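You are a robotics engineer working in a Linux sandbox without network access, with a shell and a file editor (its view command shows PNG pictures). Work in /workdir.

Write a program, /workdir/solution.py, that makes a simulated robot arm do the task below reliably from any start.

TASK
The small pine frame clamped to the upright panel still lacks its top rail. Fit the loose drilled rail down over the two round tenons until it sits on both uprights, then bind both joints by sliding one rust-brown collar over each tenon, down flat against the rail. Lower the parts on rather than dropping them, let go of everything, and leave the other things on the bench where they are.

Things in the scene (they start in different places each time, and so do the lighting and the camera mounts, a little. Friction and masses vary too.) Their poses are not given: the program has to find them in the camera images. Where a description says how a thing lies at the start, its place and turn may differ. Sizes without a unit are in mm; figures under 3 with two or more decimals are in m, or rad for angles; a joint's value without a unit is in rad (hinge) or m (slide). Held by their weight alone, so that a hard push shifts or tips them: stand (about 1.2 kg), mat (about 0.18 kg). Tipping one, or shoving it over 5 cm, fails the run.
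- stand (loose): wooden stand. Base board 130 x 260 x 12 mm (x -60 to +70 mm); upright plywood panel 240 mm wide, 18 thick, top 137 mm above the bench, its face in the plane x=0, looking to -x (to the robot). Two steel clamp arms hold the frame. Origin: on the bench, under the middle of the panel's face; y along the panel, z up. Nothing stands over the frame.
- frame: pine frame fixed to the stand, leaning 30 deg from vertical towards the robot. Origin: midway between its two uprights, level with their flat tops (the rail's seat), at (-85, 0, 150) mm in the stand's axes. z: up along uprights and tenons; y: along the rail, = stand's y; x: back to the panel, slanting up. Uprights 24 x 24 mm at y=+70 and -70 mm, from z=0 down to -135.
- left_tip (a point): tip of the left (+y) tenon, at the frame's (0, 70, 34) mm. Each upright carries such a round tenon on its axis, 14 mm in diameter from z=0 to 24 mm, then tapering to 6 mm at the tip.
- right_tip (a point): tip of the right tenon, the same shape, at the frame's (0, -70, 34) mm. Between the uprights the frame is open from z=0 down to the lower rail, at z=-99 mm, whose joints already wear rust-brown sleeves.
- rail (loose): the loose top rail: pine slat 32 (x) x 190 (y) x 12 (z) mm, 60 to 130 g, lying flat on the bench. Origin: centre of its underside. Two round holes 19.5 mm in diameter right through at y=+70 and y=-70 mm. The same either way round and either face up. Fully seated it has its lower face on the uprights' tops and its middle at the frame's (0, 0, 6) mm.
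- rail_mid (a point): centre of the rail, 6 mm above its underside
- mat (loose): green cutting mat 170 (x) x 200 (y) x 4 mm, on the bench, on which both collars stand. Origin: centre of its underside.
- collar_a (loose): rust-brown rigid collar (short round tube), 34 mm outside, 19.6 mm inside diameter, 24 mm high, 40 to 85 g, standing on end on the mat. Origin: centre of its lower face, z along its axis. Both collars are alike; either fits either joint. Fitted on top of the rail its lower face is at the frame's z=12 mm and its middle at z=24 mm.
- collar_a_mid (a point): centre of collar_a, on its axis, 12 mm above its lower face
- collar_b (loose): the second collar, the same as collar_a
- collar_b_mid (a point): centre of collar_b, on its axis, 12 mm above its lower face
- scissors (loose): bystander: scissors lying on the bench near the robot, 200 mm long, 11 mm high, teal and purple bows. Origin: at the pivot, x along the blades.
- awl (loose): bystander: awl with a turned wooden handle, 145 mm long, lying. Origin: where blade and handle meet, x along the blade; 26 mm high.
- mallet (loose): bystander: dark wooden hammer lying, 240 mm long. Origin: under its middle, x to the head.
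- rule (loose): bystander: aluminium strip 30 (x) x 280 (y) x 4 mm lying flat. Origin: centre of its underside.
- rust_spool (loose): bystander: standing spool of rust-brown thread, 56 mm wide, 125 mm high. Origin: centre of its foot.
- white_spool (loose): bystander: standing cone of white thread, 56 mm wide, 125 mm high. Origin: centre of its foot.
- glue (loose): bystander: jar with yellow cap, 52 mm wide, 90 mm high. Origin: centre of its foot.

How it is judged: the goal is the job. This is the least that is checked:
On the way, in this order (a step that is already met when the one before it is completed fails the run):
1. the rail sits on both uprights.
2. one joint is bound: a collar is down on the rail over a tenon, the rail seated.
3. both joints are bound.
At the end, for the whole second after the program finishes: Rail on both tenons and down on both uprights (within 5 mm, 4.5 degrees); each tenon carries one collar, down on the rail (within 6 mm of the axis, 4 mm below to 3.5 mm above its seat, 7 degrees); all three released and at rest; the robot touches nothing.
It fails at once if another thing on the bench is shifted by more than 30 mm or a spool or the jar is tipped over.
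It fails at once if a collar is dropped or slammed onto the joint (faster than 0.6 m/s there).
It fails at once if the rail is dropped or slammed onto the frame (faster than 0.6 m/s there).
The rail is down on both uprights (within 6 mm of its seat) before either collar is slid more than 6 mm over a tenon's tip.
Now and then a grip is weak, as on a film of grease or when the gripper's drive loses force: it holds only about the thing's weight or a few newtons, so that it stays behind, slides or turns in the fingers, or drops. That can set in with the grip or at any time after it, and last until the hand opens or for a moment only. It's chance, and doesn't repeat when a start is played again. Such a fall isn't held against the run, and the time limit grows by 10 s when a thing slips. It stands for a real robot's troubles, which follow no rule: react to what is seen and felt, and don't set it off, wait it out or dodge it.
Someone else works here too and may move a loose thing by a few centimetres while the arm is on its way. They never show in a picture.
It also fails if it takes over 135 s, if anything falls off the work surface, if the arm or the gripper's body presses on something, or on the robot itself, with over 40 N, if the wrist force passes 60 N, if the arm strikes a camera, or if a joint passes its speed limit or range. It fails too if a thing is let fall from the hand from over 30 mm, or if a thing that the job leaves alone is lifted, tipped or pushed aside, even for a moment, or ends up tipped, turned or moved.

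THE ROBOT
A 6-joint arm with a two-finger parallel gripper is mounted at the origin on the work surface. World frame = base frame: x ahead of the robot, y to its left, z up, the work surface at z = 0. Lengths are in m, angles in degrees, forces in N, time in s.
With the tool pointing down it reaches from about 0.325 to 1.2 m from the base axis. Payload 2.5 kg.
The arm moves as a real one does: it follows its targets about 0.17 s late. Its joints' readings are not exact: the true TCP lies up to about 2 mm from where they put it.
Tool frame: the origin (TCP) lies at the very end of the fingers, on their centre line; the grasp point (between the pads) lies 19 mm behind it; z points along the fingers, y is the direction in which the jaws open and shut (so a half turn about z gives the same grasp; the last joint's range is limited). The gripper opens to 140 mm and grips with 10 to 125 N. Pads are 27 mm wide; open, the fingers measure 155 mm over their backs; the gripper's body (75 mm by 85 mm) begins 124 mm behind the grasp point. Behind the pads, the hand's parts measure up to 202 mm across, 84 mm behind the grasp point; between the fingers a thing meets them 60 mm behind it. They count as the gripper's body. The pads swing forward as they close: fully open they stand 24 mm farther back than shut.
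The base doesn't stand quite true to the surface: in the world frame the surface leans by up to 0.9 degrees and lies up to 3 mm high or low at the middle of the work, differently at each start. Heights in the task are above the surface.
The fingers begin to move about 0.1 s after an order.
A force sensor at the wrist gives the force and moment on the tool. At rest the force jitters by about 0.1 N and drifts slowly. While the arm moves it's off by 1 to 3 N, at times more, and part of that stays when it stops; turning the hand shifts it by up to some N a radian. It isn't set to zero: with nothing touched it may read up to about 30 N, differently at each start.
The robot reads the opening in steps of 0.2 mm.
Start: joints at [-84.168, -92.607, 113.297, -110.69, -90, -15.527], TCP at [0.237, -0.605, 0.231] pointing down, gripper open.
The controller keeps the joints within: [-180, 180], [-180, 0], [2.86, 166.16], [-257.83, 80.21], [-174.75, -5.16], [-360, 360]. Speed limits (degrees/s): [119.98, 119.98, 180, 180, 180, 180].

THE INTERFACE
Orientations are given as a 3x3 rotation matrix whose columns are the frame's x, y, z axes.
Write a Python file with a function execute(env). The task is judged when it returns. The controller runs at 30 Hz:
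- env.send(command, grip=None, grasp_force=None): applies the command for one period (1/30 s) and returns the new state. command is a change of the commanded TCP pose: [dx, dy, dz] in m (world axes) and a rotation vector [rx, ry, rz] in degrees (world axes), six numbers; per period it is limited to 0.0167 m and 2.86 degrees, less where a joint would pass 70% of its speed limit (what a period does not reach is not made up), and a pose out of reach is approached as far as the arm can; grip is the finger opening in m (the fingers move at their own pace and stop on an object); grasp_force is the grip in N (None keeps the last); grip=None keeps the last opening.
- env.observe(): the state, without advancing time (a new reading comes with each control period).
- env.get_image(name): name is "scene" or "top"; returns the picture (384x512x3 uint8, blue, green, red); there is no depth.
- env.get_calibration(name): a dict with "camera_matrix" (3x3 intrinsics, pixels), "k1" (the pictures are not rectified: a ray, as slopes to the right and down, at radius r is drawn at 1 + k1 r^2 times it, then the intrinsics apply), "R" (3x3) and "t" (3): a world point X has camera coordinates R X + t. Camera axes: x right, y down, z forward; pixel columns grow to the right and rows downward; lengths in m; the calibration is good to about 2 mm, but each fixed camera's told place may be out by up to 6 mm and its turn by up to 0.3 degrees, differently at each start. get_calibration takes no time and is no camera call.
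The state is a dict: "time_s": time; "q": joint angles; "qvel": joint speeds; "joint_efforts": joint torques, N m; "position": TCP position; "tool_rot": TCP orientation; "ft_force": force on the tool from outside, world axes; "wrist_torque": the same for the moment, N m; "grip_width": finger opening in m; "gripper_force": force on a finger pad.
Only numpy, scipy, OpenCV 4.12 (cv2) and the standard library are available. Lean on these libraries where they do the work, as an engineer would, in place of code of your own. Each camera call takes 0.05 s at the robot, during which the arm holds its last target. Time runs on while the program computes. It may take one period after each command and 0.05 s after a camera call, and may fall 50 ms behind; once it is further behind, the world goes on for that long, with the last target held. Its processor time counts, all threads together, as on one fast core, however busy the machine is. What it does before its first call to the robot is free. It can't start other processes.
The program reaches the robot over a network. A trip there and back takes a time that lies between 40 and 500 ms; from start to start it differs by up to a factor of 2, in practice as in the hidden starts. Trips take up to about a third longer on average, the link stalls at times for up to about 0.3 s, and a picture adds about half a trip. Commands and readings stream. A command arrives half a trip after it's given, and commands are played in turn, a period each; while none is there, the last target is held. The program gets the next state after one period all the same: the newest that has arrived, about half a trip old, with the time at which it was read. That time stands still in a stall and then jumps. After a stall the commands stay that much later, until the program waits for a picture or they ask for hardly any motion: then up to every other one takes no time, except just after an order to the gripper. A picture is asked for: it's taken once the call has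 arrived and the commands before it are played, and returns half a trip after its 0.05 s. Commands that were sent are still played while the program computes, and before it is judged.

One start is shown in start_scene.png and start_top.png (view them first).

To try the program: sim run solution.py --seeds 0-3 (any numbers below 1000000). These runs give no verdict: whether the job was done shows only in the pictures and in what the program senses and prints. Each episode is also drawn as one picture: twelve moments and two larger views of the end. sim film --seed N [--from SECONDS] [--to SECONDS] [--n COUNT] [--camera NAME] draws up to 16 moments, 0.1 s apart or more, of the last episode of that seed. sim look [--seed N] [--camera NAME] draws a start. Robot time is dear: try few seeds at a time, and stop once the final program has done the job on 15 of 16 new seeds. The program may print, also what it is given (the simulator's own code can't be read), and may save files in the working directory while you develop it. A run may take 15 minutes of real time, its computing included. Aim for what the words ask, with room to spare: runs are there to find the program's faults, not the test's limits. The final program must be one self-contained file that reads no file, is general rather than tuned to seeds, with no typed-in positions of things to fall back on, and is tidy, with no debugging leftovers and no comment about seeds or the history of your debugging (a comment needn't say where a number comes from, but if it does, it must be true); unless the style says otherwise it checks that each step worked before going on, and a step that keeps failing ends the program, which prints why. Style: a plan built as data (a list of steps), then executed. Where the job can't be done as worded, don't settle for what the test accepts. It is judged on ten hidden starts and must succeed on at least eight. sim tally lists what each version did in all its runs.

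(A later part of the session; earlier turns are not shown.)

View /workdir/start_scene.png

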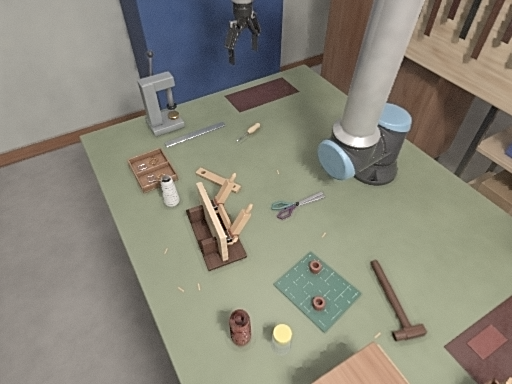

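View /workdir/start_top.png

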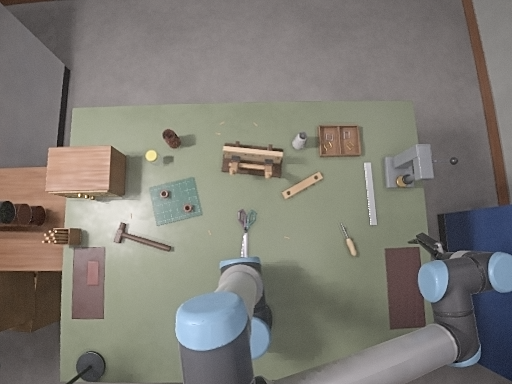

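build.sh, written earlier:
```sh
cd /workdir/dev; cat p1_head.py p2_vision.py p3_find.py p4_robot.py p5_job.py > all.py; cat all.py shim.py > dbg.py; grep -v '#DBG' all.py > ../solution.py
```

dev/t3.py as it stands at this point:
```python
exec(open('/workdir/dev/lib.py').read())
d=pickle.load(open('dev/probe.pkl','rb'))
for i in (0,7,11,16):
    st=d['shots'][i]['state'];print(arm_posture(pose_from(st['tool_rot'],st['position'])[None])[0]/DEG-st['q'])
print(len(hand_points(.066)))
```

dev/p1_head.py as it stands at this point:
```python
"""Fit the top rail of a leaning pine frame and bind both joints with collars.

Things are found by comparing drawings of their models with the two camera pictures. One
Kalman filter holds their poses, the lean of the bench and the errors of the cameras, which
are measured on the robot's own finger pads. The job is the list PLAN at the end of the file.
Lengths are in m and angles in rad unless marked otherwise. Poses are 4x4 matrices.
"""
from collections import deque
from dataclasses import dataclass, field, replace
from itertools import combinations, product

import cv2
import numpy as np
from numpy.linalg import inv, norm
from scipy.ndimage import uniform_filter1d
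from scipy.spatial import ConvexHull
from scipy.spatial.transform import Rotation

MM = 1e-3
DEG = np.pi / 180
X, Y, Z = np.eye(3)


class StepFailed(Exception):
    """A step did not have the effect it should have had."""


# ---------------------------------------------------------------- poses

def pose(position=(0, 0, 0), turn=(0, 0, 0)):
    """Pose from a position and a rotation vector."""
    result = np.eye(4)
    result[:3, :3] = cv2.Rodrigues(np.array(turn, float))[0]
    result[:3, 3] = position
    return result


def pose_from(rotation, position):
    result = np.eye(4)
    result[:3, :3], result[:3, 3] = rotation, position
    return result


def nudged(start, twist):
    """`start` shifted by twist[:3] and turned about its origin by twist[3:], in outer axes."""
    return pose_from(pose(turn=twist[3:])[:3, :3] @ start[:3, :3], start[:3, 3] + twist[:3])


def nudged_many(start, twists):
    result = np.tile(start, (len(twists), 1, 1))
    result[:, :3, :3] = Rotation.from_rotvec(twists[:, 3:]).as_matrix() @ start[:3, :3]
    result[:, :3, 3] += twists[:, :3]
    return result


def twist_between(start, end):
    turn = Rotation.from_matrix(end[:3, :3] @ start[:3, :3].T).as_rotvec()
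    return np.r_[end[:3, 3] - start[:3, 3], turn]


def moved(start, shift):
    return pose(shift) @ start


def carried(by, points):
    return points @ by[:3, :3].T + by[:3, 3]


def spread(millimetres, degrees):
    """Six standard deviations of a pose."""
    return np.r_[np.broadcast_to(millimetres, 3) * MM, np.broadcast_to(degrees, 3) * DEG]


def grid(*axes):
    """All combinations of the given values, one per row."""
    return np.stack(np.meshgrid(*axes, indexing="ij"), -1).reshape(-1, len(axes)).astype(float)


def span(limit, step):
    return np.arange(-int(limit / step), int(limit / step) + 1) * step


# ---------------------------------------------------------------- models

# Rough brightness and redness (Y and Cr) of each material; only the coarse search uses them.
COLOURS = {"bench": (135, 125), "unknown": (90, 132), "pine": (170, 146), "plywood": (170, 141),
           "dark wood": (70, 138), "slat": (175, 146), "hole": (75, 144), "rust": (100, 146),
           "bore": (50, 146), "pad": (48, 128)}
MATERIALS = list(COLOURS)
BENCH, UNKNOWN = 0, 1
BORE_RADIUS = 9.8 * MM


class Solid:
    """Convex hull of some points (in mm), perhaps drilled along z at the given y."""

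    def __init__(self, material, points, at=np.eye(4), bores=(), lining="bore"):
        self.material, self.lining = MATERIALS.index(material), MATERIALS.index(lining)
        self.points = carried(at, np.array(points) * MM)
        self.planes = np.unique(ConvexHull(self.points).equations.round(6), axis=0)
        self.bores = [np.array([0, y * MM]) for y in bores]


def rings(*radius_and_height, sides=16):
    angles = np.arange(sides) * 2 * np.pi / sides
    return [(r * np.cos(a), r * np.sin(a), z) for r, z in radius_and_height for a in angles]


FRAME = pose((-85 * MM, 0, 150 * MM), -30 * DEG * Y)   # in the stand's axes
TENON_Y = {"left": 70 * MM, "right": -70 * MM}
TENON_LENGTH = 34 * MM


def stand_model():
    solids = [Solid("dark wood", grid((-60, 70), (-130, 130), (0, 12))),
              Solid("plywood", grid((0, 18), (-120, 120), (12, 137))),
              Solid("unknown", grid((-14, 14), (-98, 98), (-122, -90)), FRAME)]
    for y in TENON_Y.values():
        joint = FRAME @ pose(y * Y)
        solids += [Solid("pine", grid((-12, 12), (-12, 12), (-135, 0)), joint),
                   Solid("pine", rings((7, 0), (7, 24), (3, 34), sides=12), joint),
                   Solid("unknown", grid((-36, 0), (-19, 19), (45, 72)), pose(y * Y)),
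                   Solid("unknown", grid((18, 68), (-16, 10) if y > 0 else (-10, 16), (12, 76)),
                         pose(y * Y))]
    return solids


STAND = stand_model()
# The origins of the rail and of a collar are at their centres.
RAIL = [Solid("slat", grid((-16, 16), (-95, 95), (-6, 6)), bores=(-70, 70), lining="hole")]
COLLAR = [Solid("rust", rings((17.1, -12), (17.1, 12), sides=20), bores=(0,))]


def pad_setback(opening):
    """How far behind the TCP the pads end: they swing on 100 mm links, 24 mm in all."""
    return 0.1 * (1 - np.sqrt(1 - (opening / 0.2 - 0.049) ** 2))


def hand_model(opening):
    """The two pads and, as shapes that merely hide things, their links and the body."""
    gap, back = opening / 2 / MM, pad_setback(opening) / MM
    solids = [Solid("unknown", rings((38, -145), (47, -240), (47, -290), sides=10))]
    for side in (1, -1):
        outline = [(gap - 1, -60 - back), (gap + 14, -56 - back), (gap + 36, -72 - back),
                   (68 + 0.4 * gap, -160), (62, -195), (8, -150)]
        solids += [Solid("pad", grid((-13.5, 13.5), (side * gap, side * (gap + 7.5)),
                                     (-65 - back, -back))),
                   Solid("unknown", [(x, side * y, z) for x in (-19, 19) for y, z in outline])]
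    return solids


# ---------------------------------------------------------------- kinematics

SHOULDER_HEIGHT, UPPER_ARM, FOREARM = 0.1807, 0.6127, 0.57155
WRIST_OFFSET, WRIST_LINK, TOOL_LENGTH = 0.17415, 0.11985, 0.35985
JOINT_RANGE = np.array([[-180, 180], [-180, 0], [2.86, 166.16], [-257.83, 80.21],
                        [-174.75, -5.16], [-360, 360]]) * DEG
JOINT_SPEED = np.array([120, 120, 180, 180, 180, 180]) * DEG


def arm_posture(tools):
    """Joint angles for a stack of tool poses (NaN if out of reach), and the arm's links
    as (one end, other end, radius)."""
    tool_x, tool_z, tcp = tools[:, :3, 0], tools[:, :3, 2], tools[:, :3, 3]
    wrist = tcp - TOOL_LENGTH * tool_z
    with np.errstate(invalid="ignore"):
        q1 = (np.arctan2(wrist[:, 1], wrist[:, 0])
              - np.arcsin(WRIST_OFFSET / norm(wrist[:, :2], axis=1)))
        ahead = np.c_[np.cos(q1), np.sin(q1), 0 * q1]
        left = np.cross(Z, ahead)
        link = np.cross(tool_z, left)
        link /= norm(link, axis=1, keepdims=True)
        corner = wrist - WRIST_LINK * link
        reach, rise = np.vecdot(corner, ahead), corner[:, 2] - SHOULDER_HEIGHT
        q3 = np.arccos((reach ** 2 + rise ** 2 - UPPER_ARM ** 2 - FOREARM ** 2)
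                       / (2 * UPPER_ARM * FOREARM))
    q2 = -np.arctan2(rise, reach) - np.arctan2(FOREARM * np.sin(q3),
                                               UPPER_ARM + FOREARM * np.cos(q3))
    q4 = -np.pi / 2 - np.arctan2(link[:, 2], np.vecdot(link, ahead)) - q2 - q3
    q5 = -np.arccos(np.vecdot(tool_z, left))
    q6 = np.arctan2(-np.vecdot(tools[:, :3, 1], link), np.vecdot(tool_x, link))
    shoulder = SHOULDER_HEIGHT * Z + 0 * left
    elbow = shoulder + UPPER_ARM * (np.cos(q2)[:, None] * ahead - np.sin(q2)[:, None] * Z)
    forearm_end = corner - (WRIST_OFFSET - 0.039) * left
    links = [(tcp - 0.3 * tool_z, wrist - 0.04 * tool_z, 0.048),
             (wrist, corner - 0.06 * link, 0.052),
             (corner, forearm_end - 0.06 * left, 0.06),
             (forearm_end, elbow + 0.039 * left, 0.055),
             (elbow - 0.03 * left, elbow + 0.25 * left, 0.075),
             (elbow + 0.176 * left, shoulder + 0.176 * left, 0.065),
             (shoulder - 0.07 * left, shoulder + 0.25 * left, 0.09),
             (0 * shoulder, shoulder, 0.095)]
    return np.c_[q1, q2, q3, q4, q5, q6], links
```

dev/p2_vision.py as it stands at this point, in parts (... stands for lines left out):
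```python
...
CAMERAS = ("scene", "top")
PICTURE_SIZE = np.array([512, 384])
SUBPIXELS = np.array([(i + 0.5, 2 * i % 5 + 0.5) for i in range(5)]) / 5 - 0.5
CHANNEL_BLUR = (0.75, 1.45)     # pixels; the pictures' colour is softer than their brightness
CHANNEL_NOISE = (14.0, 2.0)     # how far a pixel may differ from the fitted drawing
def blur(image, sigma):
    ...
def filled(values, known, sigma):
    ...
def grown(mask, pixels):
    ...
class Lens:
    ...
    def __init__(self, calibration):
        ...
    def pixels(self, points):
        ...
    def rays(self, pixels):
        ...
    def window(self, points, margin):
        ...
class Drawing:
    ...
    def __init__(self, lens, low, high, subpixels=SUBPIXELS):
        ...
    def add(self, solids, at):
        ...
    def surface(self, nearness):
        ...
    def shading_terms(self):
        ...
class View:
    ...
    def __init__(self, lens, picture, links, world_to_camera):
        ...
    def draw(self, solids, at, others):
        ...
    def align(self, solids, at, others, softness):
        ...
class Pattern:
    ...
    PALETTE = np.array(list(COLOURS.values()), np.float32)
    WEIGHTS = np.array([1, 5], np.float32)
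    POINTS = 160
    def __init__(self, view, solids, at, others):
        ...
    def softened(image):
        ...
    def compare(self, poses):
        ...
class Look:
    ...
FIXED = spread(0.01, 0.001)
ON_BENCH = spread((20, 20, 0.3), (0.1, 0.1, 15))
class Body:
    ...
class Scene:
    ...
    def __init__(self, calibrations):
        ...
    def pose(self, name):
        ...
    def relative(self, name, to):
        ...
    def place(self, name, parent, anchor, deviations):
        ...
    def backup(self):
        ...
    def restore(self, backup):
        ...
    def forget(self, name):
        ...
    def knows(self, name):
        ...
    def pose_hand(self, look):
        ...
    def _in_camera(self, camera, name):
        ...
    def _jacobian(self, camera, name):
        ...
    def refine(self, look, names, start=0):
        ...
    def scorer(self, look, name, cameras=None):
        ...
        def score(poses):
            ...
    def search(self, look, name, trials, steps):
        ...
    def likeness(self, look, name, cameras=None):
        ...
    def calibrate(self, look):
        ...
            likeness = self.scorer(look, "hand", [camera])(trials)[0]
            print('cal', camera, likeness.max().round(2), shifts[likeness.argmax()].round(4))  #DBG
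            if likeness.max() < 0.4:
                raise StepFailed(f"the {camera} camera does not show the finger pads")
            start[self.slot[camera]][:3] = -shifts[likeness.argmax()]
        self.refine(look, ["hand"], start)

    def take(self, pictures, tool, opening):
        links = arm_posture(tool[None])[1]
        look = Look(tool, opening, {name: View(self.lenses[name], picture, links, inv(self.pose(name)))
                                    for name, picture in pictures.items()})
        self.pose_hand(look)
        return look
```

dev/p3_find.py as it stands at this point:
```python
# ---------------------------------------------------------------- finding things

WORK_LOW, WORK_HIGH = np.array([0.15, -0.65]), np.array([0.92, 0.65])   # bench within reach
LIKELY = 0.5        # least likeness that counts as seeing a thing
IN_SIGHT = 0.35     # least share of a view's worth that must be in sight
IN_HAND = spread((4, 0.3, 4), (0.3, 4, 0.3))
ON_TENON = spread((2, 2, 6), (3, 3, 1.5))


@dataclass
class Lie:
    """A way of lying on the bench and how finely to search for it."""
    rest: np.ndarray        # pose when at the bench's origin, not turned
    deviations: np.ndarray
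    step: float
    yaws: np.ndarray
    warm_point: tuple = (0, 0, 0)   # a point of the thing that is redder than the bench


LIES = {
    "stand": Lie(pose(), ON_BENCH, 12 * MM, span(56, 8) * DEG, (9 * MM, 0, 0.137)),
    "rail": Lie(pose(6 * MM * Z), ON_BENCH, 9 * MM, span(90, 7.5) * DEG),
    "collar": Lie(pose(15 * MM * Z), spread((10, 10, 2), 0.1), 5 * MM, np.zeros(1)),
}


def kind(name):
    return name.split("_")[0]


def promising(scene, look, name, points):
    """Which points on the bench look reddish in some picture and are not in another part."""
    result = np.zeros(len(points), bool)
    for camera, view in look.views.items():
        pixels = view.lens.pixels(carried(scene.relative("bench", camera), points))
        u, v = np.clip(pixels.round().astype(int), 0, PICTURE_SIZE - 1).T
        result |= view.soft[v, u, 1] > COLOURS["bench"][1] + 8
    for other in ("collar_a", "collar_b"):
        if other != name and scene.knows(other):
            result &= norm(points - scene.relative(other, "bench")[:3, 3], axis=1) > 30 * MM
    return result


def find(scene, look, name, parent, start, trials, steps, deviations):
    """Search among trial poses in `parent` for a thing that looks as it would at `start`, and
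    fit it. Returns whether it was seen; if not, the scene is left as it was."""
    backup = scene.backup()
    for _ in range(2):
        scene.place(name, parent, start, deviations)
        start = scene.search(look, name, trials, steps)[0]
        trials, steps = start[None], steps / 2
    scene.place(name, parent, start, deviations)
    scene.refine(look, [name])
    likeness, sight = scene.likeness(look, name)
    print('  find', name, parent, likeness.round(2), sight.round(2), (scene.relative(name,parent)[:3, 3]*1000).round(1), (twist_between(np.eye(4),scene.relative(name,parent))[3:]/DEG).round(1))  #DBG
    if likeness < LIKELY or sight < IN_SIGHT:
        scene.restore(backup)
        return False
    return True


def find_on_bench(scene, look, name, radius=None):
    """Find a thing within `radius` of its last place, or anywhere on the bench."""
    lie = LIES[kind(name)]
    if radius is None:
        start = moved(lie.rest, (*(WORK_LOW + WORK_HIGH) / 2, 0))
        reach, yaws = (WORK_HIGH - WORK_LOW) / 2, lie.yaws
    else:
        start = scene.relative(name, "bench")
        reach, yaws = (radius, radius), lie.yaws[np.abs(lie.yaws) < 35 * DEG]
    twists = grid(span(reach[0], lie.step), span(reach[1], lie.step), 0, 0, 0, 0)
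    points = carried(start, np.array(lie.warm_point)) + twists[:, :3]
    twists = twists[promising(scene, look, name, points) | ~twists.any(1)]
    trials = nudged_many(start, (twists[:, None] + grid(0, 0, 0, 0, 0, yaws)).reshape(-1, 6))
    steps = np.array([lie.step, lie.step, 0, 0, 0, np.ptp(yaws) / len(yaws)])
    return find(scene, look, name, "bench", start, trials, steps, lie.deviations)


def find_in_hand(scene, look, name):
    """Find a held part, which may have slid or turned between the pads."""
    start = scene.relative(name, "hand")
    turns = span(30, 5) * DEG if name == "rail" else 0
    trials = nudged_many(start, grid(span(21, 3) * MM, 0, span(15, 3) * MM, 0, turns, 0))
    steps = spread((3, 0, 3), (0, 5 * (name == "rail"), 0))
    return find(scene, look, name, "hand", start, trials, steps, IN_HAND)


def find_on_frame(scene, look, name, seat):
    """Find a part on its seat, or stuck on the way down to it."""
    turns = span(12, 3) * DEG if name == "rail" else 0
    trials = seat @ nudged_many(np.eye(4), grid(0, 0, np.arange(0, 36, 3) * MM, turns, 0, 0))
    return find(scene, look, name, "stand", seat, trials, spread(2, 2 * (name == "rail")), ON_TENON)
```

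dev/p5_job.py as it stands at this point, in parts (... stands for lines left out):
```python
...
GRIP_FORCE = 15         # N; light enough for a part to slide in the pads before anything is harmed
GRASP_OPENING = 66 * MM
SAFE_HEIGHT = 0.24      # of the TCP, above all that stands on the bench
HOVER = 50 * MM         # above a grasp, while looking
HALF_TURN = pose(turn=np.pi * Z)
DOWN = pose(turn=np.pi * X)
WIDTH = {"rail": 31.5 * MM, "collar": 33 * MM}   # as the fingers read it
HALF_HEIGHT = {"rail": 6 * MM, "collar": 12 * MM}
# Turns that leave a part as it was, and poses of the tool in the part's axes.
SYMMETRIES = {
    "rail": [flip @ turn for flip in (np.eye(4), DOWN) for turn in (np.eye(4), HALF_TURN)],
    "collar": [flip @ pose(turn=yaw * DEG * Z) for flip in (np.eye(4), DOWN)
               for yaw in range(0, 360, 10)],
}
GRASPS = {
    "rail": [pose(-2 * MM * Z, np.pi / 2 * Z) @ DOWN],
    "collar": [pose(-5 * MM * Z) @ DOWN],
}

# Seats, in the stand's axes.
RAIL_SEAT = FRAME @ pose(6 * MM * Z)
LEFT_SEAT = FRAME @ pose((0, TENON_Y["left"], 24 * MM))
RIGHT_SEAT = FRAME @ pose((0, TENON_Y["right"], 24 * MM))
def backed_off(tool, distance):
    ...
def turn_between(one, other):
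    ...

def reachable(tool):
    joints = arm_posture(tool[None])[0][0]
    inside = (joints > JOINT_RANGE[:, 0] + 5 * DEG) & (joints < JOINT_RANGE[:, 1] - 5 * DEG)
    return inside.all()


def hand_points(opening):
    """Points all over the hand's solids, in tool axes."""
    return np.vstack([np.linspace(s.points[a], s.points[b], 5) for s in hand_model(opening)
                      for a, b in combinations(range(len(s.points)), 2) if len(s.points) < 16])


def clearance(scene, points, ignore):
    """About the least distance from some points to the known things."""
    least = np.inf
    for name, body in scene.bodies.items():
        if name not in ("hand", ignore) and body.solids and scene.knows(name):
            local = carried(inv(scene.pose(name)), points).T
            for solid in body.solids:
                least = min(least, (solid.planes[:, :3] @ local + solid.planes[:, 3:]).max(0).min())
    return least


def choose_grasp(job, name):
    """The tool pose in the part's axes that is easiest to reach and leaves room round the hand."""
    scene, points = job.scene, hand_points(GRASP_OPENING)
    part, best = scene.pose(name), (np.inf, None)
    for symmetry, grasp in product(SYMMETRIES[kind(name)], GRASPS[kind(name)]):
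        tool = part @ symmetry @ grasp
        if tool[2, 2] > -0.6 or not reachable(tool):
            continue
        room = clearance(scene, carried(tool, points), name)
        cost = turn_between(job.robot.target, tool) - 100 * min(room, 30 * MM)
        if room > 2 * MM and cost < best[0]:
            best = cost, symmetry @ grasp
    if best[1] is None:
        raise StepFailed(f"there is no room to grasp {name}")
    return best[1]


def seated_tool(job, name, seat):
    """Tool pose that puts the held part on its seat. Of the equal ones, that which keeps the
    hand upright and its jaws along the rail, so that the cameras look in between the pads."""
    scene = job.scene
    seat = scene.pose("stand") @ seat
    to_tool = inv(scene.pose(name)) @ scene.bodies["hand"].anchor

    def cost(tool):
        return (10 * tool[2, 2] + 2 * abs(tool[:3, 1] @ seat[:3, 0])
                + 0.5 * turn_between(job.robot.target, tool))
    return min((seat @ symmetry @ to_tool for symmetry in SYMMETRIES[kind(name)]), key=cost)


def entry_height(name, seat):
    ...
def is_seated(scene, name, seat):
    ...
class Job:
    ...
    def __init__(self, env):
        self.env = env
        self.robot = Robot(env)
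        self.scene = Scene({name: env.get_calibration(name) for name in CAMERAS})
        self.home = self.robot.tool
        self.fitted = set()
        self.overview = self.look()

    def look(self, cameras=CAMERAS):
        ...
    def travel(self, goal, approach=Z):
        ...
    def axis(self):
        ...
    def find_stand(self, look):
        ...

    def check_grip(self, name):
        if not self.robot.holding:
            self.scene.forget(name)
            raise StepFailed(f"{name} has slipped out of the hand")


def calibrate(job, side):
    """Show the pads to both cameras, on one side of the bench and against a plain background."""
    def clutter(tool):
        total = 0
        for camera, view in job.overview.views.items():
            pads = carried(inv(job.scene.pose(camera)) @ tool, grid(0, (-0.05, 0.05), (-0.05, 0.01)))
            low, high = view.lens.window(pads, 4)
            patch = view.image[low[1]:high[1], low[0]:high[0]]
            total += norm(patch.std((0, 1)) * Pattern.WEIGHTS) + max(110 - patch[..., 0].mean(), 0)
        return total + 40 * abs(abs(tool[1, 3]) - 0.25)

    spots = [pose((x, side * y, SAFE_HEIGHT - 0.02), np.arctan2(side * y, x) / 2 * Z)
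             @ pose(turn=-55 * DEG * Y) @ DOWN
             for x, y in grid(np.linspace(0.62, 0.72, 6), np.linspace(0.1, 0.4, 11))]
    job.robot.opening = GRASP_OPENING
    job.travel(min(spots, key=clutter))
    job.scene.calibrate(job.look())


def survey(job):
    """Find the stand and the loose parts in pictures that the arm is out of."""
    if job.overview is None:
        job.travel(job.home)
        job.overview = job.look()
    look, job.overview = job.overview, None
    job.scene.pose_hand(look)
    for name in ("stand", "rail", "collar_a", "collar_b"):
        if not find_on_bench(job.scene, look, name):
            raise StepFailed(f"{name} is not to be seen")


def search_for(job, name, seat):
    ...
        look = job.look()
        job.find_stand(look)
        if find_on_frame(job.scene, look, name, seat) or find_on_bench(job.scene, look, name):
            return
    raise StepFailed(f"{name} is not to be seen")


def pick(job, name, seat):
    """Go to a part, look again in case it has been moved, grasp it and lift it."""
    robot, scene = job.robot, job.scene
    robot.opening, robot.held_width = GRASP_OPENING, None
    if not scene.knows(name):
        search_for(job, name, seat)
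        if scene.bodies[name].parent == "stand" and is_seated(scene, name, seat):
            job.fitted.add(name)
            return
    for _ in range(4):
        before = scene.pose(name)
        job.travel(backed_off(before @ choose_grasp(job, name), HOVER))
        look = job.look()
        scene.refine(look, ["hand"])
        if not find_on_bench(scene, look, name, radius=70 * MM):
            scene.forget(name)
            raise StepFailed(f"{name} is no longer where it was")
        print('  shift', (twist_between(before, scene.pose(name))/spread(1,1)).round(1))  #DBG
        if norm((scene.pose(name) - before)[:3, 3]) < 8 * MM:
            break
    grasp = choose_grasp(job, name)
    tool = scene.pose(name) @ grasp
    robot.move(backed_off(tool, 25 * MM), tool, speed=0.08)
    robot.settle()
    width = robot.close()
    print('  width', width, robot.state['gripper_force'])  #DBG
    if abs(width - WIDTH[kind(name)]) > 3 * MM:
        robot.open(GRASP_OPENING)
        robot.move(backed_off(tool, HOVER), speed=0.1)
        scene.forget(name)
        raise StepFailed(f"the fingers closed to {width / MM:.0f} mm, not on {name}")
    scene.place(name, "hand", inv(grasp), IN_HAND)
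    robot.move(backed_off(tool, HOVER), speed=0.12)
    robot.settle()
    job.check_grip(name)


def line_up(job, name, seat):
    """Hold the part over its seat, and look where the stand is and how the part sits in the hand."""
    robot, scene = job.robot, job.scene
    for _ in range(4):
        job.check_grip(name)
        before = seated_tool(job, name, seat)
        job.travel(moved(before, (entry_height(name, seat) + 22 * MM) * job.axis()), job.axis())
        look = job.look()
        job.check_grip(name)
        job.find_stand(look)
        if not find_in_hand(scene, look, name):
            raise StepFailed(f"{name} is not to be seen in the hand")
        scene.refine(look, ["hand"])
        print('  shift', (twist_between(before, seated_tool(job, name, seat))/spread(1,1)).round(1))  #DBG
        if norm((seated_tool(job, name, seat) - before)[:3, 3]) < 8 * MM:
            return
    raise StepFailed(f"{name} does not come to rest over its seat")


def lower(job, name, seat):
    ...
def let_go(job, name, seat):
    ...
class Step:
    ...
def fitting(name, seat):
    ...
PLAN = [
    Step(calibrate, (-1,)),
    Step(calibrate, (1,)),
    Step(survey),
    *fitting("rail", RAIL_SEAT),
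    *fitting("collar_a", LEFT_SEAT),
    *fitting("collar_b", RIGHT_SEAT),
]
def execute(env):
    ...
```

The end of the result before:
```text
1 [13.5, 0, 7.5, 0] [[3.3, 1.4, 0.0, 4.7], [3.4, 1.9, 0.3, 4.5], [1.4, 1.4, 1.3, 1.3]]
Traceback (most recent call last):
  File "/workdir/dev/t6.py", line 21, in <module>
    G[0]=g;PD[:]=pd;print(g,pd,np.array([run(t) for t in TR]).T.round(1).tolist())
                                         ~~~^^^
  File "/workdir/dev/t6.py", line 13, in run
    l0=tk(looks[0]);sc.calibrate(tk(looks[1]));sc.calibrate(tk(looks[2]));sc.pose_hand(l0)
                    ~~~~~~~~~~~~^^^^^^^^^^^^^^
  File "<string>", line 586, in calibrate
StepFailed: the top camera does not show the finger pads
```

```bash
cd /workdir; python3 - <<'E'
exec(open('/workdir/dev/lib.py').read())
T=[]
for tag in ('0.4479','0.4739','0.4743','0.4321'):
    cal,looks,log=load(tag)
    for L in looks[1:3]:
        sc,l=revive(cal,L)
        T+=[overlay(sc,l,L['pics'],c,'hand',44,8,(0,0,-.02)) for c in CAMERAS]
sheet(T,4,'dev/a.png')
E
```

View /workdir/dev/a.png

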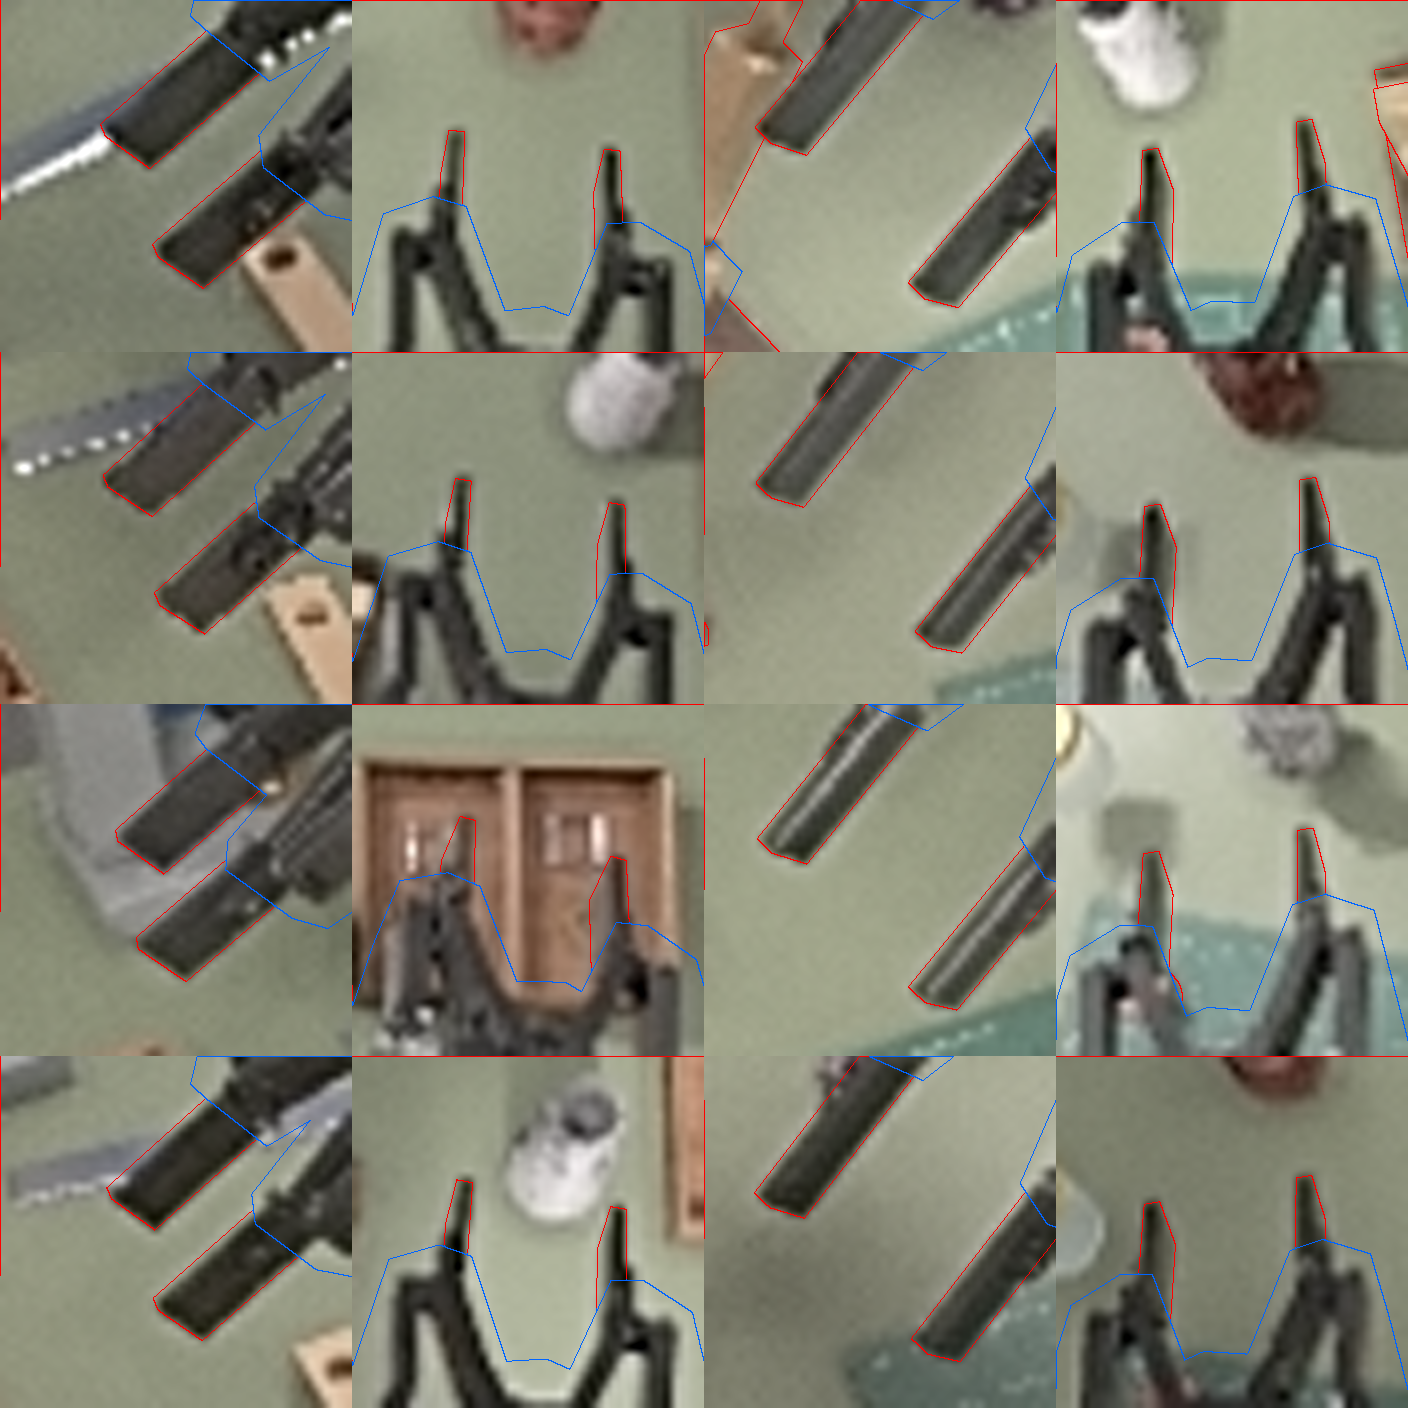

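```bash
cd /workdir; python3 - <<'E'
exec(open('/workdir/dev/ed.py').read())
edit('p1_head.py','''        solids += [Solid("pad", grid((-13.5, 13.5), (side * gap, side * (gap + 7.5)),
                                     (-65 - back, -back))),
''','''        solids += [Solid("pad", grid((-12.6, 12.6), side * (gap + np.array([0.7, 6.8])),
                                     (-65 - back, -0.7 - back))),
                   Solid("pad", grid((-7, 7), side * (gap + np.array([6, 11])),
                                     (-65 - back, -33 - back))),
''','''"""The two pads and, as shapes that merely hide things, their links and the body."""''',
'''"""The two pads, as slim as they look in the pictures, and, as shapes that merely hide
    things, their links and the body."""''')
edit('p2_vision.py','''    def take(self''','''    def touched_bench(self, point):
        """Update the filter with a point at which the bench was felt."""
        x, y, height = carried(inv(self.pose("bench")), point)
        row = np.zeros_like(self.mean)
        row[self.slot["bench"]] = 0, 0, 1, y, -x, 0
        gain = self.covariance @ row / (row @ self.covariance @ row + (0.6 * MM) ** 2)
        print('  bench error', round(height*1000,1))  #DBG
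        self.mean += gain * height
        self.covariance -= np.outer(gain, row @ self.covariance)

    def take(self''')
edit('p3_find.py','IN_HAND = spread((4, 0.3, 4), (0.3, 4, 0.3))','''IN_HAND = spread((1.2, 0.3, 1), (0.3, 1, 0.3))
SLIPPED = spread((5, 0.3, 5), (0.3, 6, 0.3))''',
'pose(15 * MM * Z), spread((10, 10, 2), 0.1)','pose(15.5 * MM * Z), spread((10, 10, 1.5), 0.1)')
cut('p3_find.py','def find_in_hand','def find_on_frame','''def find_in_hand(scene, look, name):
    """Find a held part: as it was grasped, unless the pictures show that it slid or turned."""
    start, before = scene.relative(name, "hand"), scene.backup()
    scene.refine(look, [name, "hand"])
    firm_likeness, firm = scene.likeness(look, name)[0], scene.backup()
    print('  firm', firm_likeness.round(2), (twist_between(start,scene.relative(name,'hand'))/spread(1,1)).round(1))  #DBG
    scene.restore(before)
    scene.refine(look, ["hand"])
    turns = span(30, 5) * DEG if name == "rail" else 0
    trials = nudged_many(start, grid(span(21, 3) * MM, 0, span(15, 3) * MM, 0, turns, 0))
    steps = spread((3, 0, 3), (0, 5 * (name == "rail"), 0))
    if (find(scene, look, name, "hand", start, trials, steps, SLIPPED)
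            and scene.likeness(look, name)[0] > firm_likeness + 0.06):
        print(f"{name} has shifted in the hand")
        return True
    scene.restore(firm)
    return firm_likeness > LIKELY


''')
cut('p5_job.py','def hand_points','def clearance','''def hand_points(opening):
    """Points all over the fingers and their links, in tool axes."""
    points = np.vstack([np.linspace(a, b, 5) for solid in hand_model(opening)[1:]
                        for a, b in combinations(solid.points, 2)])
    return points[np.unique((points / 0.012).round(), axis=0, return_index=True)[1]]


''')
cut('p5_job.py','def choose_grasp','def seated_tool','''def towards_camera(scene, point):
    """Level direction from a point to the oblique camera."""
    direction = (scene.pose("scene")[:3, 3] - point) * (1, 1, 0)
    return direction / norm(direction)


def hover_over(scene, tool):
    """Where to look from before a grasp: above it, and clear of the oblique camera's view."""
    return moved(backed_off(tool, HOVER), -30 * MM * towards_camera(scene, tool[:3, 3]))


def choose_grasp(job, name):
    """A tool pose in the part's axes that leaves room round the hand and is quick to reach.
    Best with the jaws closing along the camera's view, in which the part's place is least sure."""
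    scene, points = job.scene, hand_points(GRASP_OPENING)
    part, options = scene.pose(name), []
    for symmetry, grasp in product(SYMMETRIES[kind(name)], GRASPS[kind(name)]):
        tool = part @ symmetry @ grasp
        if tool[2, 2] < -0.6:
            cost = (turn_between(job.robot.target, tool)
                    + 2 * abs(tool[:3, 0] @ towards_camera(scene, tool[:3, 3])))
            options.append((cost, tool, symmetry @ grasp))
    best_cost, best = np.inf, None
    for cost, tool, grasp in sorted(options, key=lambda option: option[0]):
        if cost >= best_cost:
            break
        way = [tool, hover_over(scene, tool), moved(hover_over(scene, tool), 80 * MM * Z)]
        if all(map(reachable, way)):
            room = clearance(scene, np.vstack([carried(at, points) for at in way]), name)
            cost += 200 * max(25 * MM - room, 0)
            if room > 3 * MM and cost < best_cost:
                best_cost, best = cost, grasp
    if best is None:
        raise StepFailed(f"there is no room to grasp {name}")
    return best


''')
cut('p5_job.py','def calibrate','def survey','''def calibrate(job, side):
    """Show the shut pads to both cameras, on one side of the bench, against a plain background
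    and askew to the rows of pixels."""
    around_pads = grid(span(24, 8), (-16, 0, 16), np.arange(-48, 17, 8)) * MM

    def clutter(tool):
        total = 40 * abs(abs(tool[1, 3]) - 0.2)
        for camera, view in job.overview.views.items():
            pixels = view.lens.pixels(carried(inv(job.scene.pose(camera)) @ tool, around_pads))
            behind = cv2.remap(view.image, pixels[None].astype(np.float32), None, cv2.INTER_LINEAR)[0]
            total += np.abs((behind - (np.median(behind[:, 0]), COLOURS["bench"][1]))
                            * Pattern.WEIGHTS).mean(0).sum() + max(100 - behind[:, 0].mean(), 0)
        return total

    spots = [pose((x, side * y, SAFE_HEIGHT - 0.015), yaw * DEG * Z)
             @ pose(turn=-58 * DEG * Y) @ DOWN @ pose(turn=np.pi / 2 * Z)
             for x, y, yaw in grid(np.linspace(0.56, 0.72, 6), np.linspace(0.1, 0.38, 8), (-20, 20))]
    job.robot.opening = 0.0
    job.travel(min((spot for spot in filter(reachable, spots) if not spot[1, 3] in job.shown), key=clutter))
    job.shown.add(job.robot.target[1, 3])
    job.scene.calibrate(job.look())


''')
edit('p5_job.py','''        self.fitted = set()
''','''        self.fitted = set()
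        self.shown = set()
''','''    return inside.all()''','''    return inside.all() and joints[2] < 153 * DEG   # further bent, the wrist nears the shoulder''',
'job.travel(backed_off(before @ choose_grasp(job, name), HOVER))','job.travel(hover_over(scene, before @ choose_grasp(job, name)))',
'''    robot.move(backed_off(tool, 25 * MM), tool, speed=0.08)
    robot.settle()
''','''    if name == "rail" and scene.bodies[name].parent == "bench":
        feel_bench(job, tool)
        tool = scene.pose(name) @ grasp
        robot.move(tool, speed=0.05)
    else:
        robot.move(backed_off(tool, 30 * MM), tool, speed=0.08)
    robot.settle()
''','def pick(job','''def feel_bench(job, tool):
    """Put the open fingers down on the bench astride the rail: it is too thin to be grasped by
    the height that the cameras give."""
    robot, scene = job.robot, job.scene
    robot.move(backed_off(tool, 30 * MM), tool, speed=0.08)
    robot.settle()
    robot.wait(0.2)
    if not robot.touch(-Z, 16 * MM, lead=1 * MM, limit=1.5):
        robot.move(backed_off(tool, HOVER), speed=0.1)
        raise StepFailed("the fingers do not reach the bench")
    scene.touched_bench(backed_off(robot.target, pad_setback(GRASP_OPENING))[:3, 3])


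def pick(job''',
'pose(-2 * MM * Z, np.pi / 2 * Z)','pose(-3 * MM * Z, np.pi / 2 * Z)',
'''        scene.refine(look, ["hand"])
        print('  shift', (twist_between(before, seated''','''        print('  shift', (twist_between(before, seated''')
E
sh dev/build.sh; time sim run dev/dbg.py --seeds 1-4
```

```text
seed 1: ran (70.33 s, 7.44 s of it while the program computed)
  peaks (forces smoothed over 0.04 s; joint_speed as a share of its limit): {'wrist_N': 30.53, 'joint_speed': 0.51}
  printed:
    tag 0.4479
    cal scene 0.82 [ 0.0023  0.004  -0.0039]
    cal top 0.86 [-0.0037  0.0101 -0.0006]
      4.1 s  calibrate -1: done
    cal scene 0.85 [ 0.0017 -0.001  -0.    ]
    cal top 0.83 [-0.002   0.     -0.0003]
      8.0 s  calibrate 1: done
      find stand bench 0.77 2.0 [697.2  45.2   0. ] [-0.   0.  10.3]
      find rail bench 0.83 1.99 [ 524.9 -278.5    6. ] [ 0.  0. -1.]
      find collar_a bench 0.74 2.0 [498.  216.3  15.8] [ 0.  0. -0.]
      find collar_b bench 0.74 2.0 [575.3 312.7  15.6] [ 0. -0. -0.]
      8.0 s  survey : done
      find rail bench 0.76 1.12 [ 525. -280.    6.] [ 0.   0.  -0.5]
      shift [ 0.1 -1.5  0.  -0.   0.   0.5]
      bench error 4.0
      width 0.031144 14.966176897287369
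     21.8 s  pick rail: done
      find stand bench 0.7 1.74 [ 6.972e+02  4.660e+01 -1.000e-01] [ 0.   0.  10.3]
      firm 0.73 [-1.7 -0.  -0.1 -0.2 -0.3  0.1]
      find rail hand 0.7 1.63 [-2.8 -0.  -3.5] [-127.3  127.    -0.7]
      shift [ 0.7 -1.7 -0.4 -0.3 -0.3 -0.2]
     25.0 s  line_up rail: done
      lowered 1.7 [-1.97358127 -0.28155977  2.17458568]
     29.9 s  lower rail: done
      find stand bench 0.74 1.76 [698.8  45.6  -0. ] [ 0.   0.  10.2]
      find rail stand 0.76 1.62 [-90.5   1.  155.1] [  0.9 -27.1  -0.5]
      seat offset rail [-2.2  1.   1.2] 3.0
     32.4 s  let_go rail: done
      find collar_a bench 0.66 0.96 [498.  215.7  15.3] [-0.  0.  0.]
      shift [-0.5 -0.6 -0.1 -0.   0.   0. ]
      width 0.031831 15.477495733648539
     39.7 s  pick collar_a: done
      find stand bench 0.72 1.72 [698.6  45.7  -0. ] [ 0.   0.  10.3]
      firm 0.61 [-0.3 -0.1 -0.5  0.   0.4 -0. ]
      find collar_a hand 0.59 1.19 [ 1.3 -0.1 -9.3] [159.9 -74.6 -10.8]
      shift [ 0.8  0.1 -0.9 -0.1  0.5 -0. ]
     43.0 s  line_up collar_a: done
      lowered 0.1 [-2.10541377 -0.33498653  2.29120891]
     47.9 s  lower collar_a: done
      find stand bench 0.72 1.69 [699.8  45.5  -0. ] [-0.   0.   9.9]
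      find collar_a stand 0.62 1.31 [-99.6  67.8 168.2] [ -1.8 -31.2  -0.7]
      seat offset collar_a [-3.6 -2.2 -1. ] 2.2
     50.5 s  let_go collar_a: done
      find collar_b bench 0.7 0.81 [575.4 312.3  15.6] [-0. -0. -0.]
      shift [-0.5 -0.3 -0.1 -0.  -0.  -0. ]
      width 0.032747 15.219434201246713
     57.8 s  pick collar_b: done
      find stand bench 0.71 1.71 [700.   45.2   0. ] [-0.   0.  10.1]
      firm 0.59 [ 0.   0.  -0.6  0.1  0.1 -0. ]
      find collar_b hand 0.61 1.28 [  5.6  -0.1 -11.6] [167.  -60.8  -8.6]
      shift [ 1.3 -0.1 -1.  -0.   0.1  0.2]
     61.1 s  line_up collar_b: done
      lowered 0.0 [-2.01397079  0.02484278  2.21240779]
     66.0 s  lower collar_b: done
      find stand bench 0.68 1.59 [7.01e+02 4.56e+01 1.00e-01] [-0.   0.  10.3]
      find collar_b stand 0.68 1.39 [-98.2 -70.2 170.7] [ -1.6 -32.6  -0.9]
      seat offset collar_b [-1.1 -0.2  0.5] 3.1
     68.5 s  let_go collar_b: done
seed 2: ran (83.2 s, 7.27 s of it while the program computed)
  peaks (forces smoothed over 0.04 s; joint_speed as a share of its limit): {'wrist_N': 18.62, 'joint_speed': 0.51}; upsets: ['rail was moved 19 mm at 14.8 s']
  printed:
    tag 0.4739
    cal scene 0.82 [-0.0011  0.006  -0.0039]
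    cal top 0.86 [0.0059 0.0001 0.001 ]
      5.5 s  calibrate -1: done
    cal scene 0.84 [-0.0008 -0.0013  0.0013]
    cal top 0.85 [-0.     0.002 -0.   ]
      9.0 s  calibrate 1: done
      find stand bench 0.81 2.0 [643.5   1.6  -0. ] [ 0.  -0.  -9.5]
      find rail bench 0.83 1.97 [ 545.4 -260.1    6. ] [ 0.   0.  -5.4]
      find collar_a bench 0.77 2.0 [427.3 281.   15.4] [-0.  0. -0.]
      find collar_b bench 0.73 2.0 [543.8 361.4  15.3] [-0.  0. -0.]
      9.0 s  survey : done
      find rail bench 0.76 1.21 [ 561.9 -267.3    6. ] [ 0.  0. -5.]
      shift [16.5 -7.2 -0.2 -0.   0.   0.4]
      find rail bench 0.75 1.13 [ 562.2 -268.8    6. ] [ 0.   0.  -4.8]
      shift [ 0.2 -1.5 -0.1 -0.   0.   0.2]
      bench error 1.1
      width 0.031144 14.975012093782425
     28.8 s  pick rail: done
      find stand bench 0.78 1.78 [643.8   2.1   0. ] [ 0.  -0.  -9.5]
      firm 0.78 [-0.4 -0.1  1.   0.1 -0.5  0.1]
      find rail hand 0.77 1.65 [-0.  -0.1 -0. ] [-127.   126.9   -0.7]
      shift [-1.6 -0.1  1.1 -0.4  0.2 -0.2]
     32.6 s  line_up rail: done
      lowered 5.0 [-1.36368546  0.32506468  3.03484332]
     36.8 s  lower rail: done
      find stand bench 0.76 1.71 [645.5   1.6   0. ] [ 0.  -0.  -9.4]
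      find rail stand 0.8 1.59 [-90.    0.6 156.7] [  1.5 -28.2  -0.6]
      seat offset rail [-0.9  0.6  2.3] 2.2
     40.0 s  let_go rail: done
      find collar_a bench 0.71 1.21 [426.4 280.6  15.3] [-0.  0.  0.]
      shift [-0.6 -0.5  0.   0.   0.   0. ]
      width 0.031831 15.162552563556346
     48.6 s  pick collar_a: done
      find stand bench 0.77 1.69 [645.2   1.4   0. ] [ 0.1 -0.  -9.4]
      firm 0.71 [-0.3 -0.  -0.2  0.  -0.  -0. ]
      find collar_a hand 0.72 1.21 [ 0.1 -0.  -6.4] [-155.3   89.7   -1.7]
      shift [ 0.5 -0.4 -0.1  0.  -0.   0. ]
     52.3 s  line_up collar_a: done
      lowered 2.3 [-1.81042403  0.61648437  2.15755337]
     56.7 s  lower collar_a: done
      find stand bench 0.77 1.68 [646.5   1.   -0. ] [ 0.1 -0.  -9.7]
      find collar_a stand 0.77 1.6 [-98.5  69.7 169.8] [  0.7 -30.   -0.7]
      seat offset collar_a [-1.8 -0.3 -0.2] 0.4
     59.9 s  let_go collar_a: done
      find collar_b bench 0.74 0.81 [542.7 361.9  15.1] [-0.  0. -0.]
      shift [-0.6  0.3 -0.  -0.   0.  -0. ]
      width 0.032518 15.657380871762143
     68.1 s  pick collar_b: done
      find stand bench 0.76 1.62 [646.5   1.2  -0. ] [ 0.1 -0.  -9.7]
      firm 0.76 [ 0.1  0.  -0.7  0.   0.1  0. ]
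      find collar_b hand 0.78 1.23 [  2.3  -0.  -10.7] [160.4 -74.8  -9.2]
      shift [ 0.9 -0.  -0.9  0.   0.1 -0. ]
     72.2 s  line_up collar_b: done
      lowered -1.8 [-1.94718727  0.1806924   2.01615384]
     78.0 s  lower collar_b: done
      find stand bench 0.76 1.58 [647.9   1.2  -0. ] [ 0.1 -0.  -9.4]
      find collar_b stand 0.74 1.65 [-100.6  -71.2  168.5] [ -0.2 -32.6   0.3]
      seat offset collar_b [-4.2 -1.2 -0.2] 2.6
     81.3 s  let_go collar_b: done
seed 3: ran (80.0 s, 7.67 s of it while the program computed)
  peaks (forces smoothed over 0.04 s; joint_speed as a share of its limit): {'wrist_N': 28.4, 'joint_speed': 0.51}; upsets: ['rail was moved 25 mm at 2.9 s']
  printed:
    tag 0.4743
    cal scene 0.73 [ 0.0016  0.0027 -0.0025]
    cal top 0.85 [ 0.0001 -0.004  -0.    ]
      4.7 s  calibrate -1: done
    cal scene 0.86 [0. 0. 0.]
    cal top 0.82 [-0.002  -0.     -0.0003]
      8.6 s  calibrate 1: done
      find stand bench 0.73 2.0 [673.5 -36.9  -0. ] [-0.  -0.   1.9]
      find rail bench 0.81 1.94 [ 510.8 -273.3    5.9] [0.  0.  8.7]
      find collar_a bench 0.78 2.0 [595.2 308.3  15.1] [-0.  0.  0.]
      find collar_b bench 0.78 2.0 [500.  227.5  15.4] [-0.  0.  0.]
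      8.6 s  survey : done
      find rail bench 0.8 1.17 [ 497.6 -250.3    5.9] [ 0.  -0.   9.1]
      shift [-13.2  22.9  -0.7   0.   -0.    0.4]
      find rail bench 0.79 1.08 [ 497.5 -250.5    5.9] [ 0.  -0.   8.9]
      shift [-0.1 -0.2 -0.3  0.  -0.  -0.2]
      bench error 1.2
      width 0.031144 15.095177292823792
     27.3 s  pick rail: done
      find stand bench 0.72 1.79 [ 6.737e+02 -3.650e+01  1.000e-01] [-0.  -0.1  1.9]
      firm 0.77 [-1.2  0.  -0.3  0.1  0.2  0.1]
      find rail hand 0.77 1.67 [-2.5 -0.  -3.8] [ 127.3 -127.1   -0.5]
      shift [-0.1 -1.5 -0.3  0.1  0.   0.3]
     30.4 s  line_up rail: done
      lowered 2.2 [-1.27128344  0.31652248  1.63459676]
     35.2 s  lower rail: done
      find stand bench 0.74 1.73 [ 6.75e+02 -3.65e+01  1.00e-01] [-0.  -0.1  2. ]
      find rail stand 0.83 1.62 [-90.3   0.9 156.6] [  0.4 -32.4  -0.1]
      seat offset rail [-1.2  0.9  2.4] 2.5
     38.0 s  let_go rail: done
      find collar_a bench 0.75 0.79 [595.3 308.5  15.2] [-0.  0.  0.]
      shift [0.1 0.  0.  0.  0.  0. ]
      width 0.033434 14.586280444192994
     45.9 s  pick collar_a: done
      find stand bench 0.74 1.72 [ 6.751e+02 -3.680e+01  1.000e-01] [-0.1 -0.1  1.9]
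      firm 0.69 [-0.2  0.  -0.3  0.   0.3 -0. ]
      find collar_a hand 0.68 1.34 [ 4.2  0.  -8.6] [166.8 -60.7  -9.5]
      shift [ 0.9  0.2 -0.4 -0.   0.3 -0.1]
     49.4 s  line_up collar_a: done
      lowered 0.8 [-1.42088862  0.04128683  1.84768502]
     54.1 s  lower collar_a: done
      find stand bench 0.75 1.68 [ 6.761e+02 -3.730e+01  1.000e-01] [-0.1 -0.1  1.6]
      find collar_a stand 0.69 1.58 [-100.2   71.   171.9] [ -0.3 -32.3   0.7]
      seat offset collar_a [-2.2  1.   2.6] 2.3
     57.0 s  let_go collar_a: done
      find collar_b bench 0.7 0.97 [500.7 228.   15.6] [-0.  0.  0.]
      shift [0.5 0.3 0.  0.  0.  0. ]
      width 0.033434 14.560527889031363
     64.6 s  pick collar_b: done
      find stand bench 0.73 1.63 [676.2 -37.    0. ] [-0.1 -0.1  1.6]
      firm 0.76 [-0.1  0.  -0.3  0.   0.1  0. ]
      find collar_b hand 0.78 1.35 [ 5.6  0.  -9.8] [167.  -60.7  -8.9]
      shift [ 0.6  0.4 -0.3 -0.   0.1 -0. ]
     68.3 s  line_up collar_b: done
      lowered 0.1 [-1.77631387 -0.04457946  1.87271103]
     73.5 s  lower collar_b: done
      find stand bench 0.72 1.58 [677.8 -36.6   0. ] [-0.1 -0.1  2.1]
      find collar_b stand 0.75 1.41 [-100.9  -72.5  166.2] [  0.1 -30.7  -0.5]
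      seat offset collar_b [-5.7 -2.5 -2.1] 0.7
     76.2 s  let_go collar_b: collar_b is not on its seat
      find stand bench 0.67 1.7 [ 6.78e+02 -3.63e+01  1.00e-01] [-0.1 -0.1  2.1]
      find collar_b stand 0.75 1.53 [-100.4  -70.4  168.8] [  0.4 -31.2  -0.1]
      seat offset collar_b [-3.9 -0.4 -0.1] 1.3
     78.1 s  pick collar_b: done
seed 4: ran (68.78 s, 7.14 s of it while the program computed)
  peaks (forces smoothed over 0.04 s; joint_speed as a share of its limit): {'wrist_N': 30.1, 'joint_speed': 0.51}
  printed:
    tag 0.4321
    cal scene 0.86 [-0.0025 -0.0002  0.0013]
    cal top 0.81 [-0.0059 -0.0001 -0.001 ]
      4.7 s  calibrate -1: done
    cal scene 0.84 [-0.0017  0.001   0.    ]
    cal top 0.85 [0.0019 0.002  0.0004]
      7.8 s  calibrate 1: done
      find stand bench 0.72 2.0 [673.  -16.5   0. ] [ 0.   0.  -9.4]
      find rail bench 0.83 1.77 [ 521.1 -261.4    6. ] [-0.   0.  -4.3]
      find collar_a bench 0.78 2.0 [580.5 328.8  15.5] [ 0.  0. -0.]
      find collar_b bench 0.76 2.0 [472.  246.4  15.8] [-0. -0. -0.]
      7.8 s  survey : done
      find rail bench 0.69 0.94 [ 520.8 -261.     6. ] [-0.   0.  -4.8]
      shift [-0.3  0.4  0.4 -0.   0.  -0.6]
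      bench error 4.3
      width 0.031144 15.090795010328293
     21.3 s  pick rail: done
      find stand bench 0.69 1.79 [ 6.73e+02 -1.59e+01 -1.00e-01] [ 0.1  0.  -9.7]
      firm 0.62 [ 0.4 -0.   0.4  0.1 -0.2 -0.1]
      find rail hand 0.61 1.61 [ 1.6  0.  -1.9] [-1.270e+02  1.274e+02 -1.000e-01]
      shift [ 0.2  0.7  0.8  0.1  0.1 -0.5]
     24.2 s  line_up rail: done
      lowered -0.4 [-2.36522022  0.33971417  2.82433679]
     29.9 s  lower rail: done
      find stand bench 0.68 1.78 [ 6.746e+02 -1.610e+01 -1.000e-01] [ 0.1  0.  -9.7]
      find rail stand 0.71 1.62 [-90.2  -0.5 154.7] [ -1.8 -29.8   0.4]
      seat offset rail [-2.2 -0.5  0.7] 1.6
     32.4 s  let_go rail: done
      find collar_a bench 0.71 0.82 [580.  328.8  15.2] [ 0.  0. -0.]
      shift [-0.8 -0.3 -0.1 -0.   0.  -0. ]
      width 0.03206 15.398307787254453
     39.7 s  pick collar_a: done
      find stand bench 0.71 1.69 [ 6.744e+02 -1.630e+01 -2.000e-01] [ 0.1 -0.  -9.5]
      firm 0.72 [-0.2  0.  -0.6  0.  -0.2 -0. ]
      find collar_a hand 0.72 1.19 [ 2.  -0.1 -8.5] [-162.5   75.8   -2.4]
      shift [ 0.8 -0.2 -0.8 -0.  -0.3  0. ]
     42.7 s  line_up collar_a: done
      lowered 0.8 [-1.848284    0.22663196  2.59204979]
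     47.3 s  lower collar_a: done
      find stand bench 0.71 1.66 [ 6.757e+02 -1.660e+01 -2.000e-01] [ 0.2 -0.  -9.8]
      find collar_a stand 0.75 1.59 [-97.1  70.7 169.7] [  0.2 -28.1  -0. ]
      seat offset collar_a [-0.6  0.7 -0.9] 1.9
     49.8 s  let_go collar_a: done
      find collar_b bench 0.63 1.06 [472.2 246.7  15.4] [-0. -0. -0.]
      shift [-0.4  0.  -0.2 -0.  -0.  -0. ]
      width 0.03206 15.523105775937438
     57.0 s  pick collar_b: done
      find stand bench 0.66 1.67 [ 6.76e+02 -1.61e+01 -2.00e-01] [ 0.2 -0.  -9.9]
      firm 0.59 [-0.1 -0.  -0.7  0.  -0.1  0. ]
      find collar_b hand 0.6 1.24 [ 2.9 -0.  -8.7] [-159.8   74.5  -10.9]
      shift [ 1.  -0.1 -0.7 -0.  -0.1 -0. ]
     60.2 s  line_up collar_b: done
      lowered 1.5 [-1.75566685  0.58779878  2.40134535]
     64.5 s  lower collar_b: done
      find stand bench 0.68 1.67 [ 6.77e+02 -1.63e+01 -2.00e-01] [ 0.2 -0.  -9.6]
      find collar_b stand 0.62 1.57 [-97.3 -66.9 170.2] [  0.2 -29.4  -0.7]
      seat offset collar_b [-0.6  3.1 -0.4] 0.6
     67.0 s  let_go collar_b: done
seed 1 drawn, picture: /workdir/pics/film_27_1.png
seed 2 drawn, picture: /workdir/pics/film_27_2.png
seed 3 drawn, picture: /workdir/pics/film_27_3.png
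seed 4 drawn, picture: /workdir/pics/film_27_4.png
4 run

real	1m38.147s
user	0m0.022s
sys	0m0.010s
```

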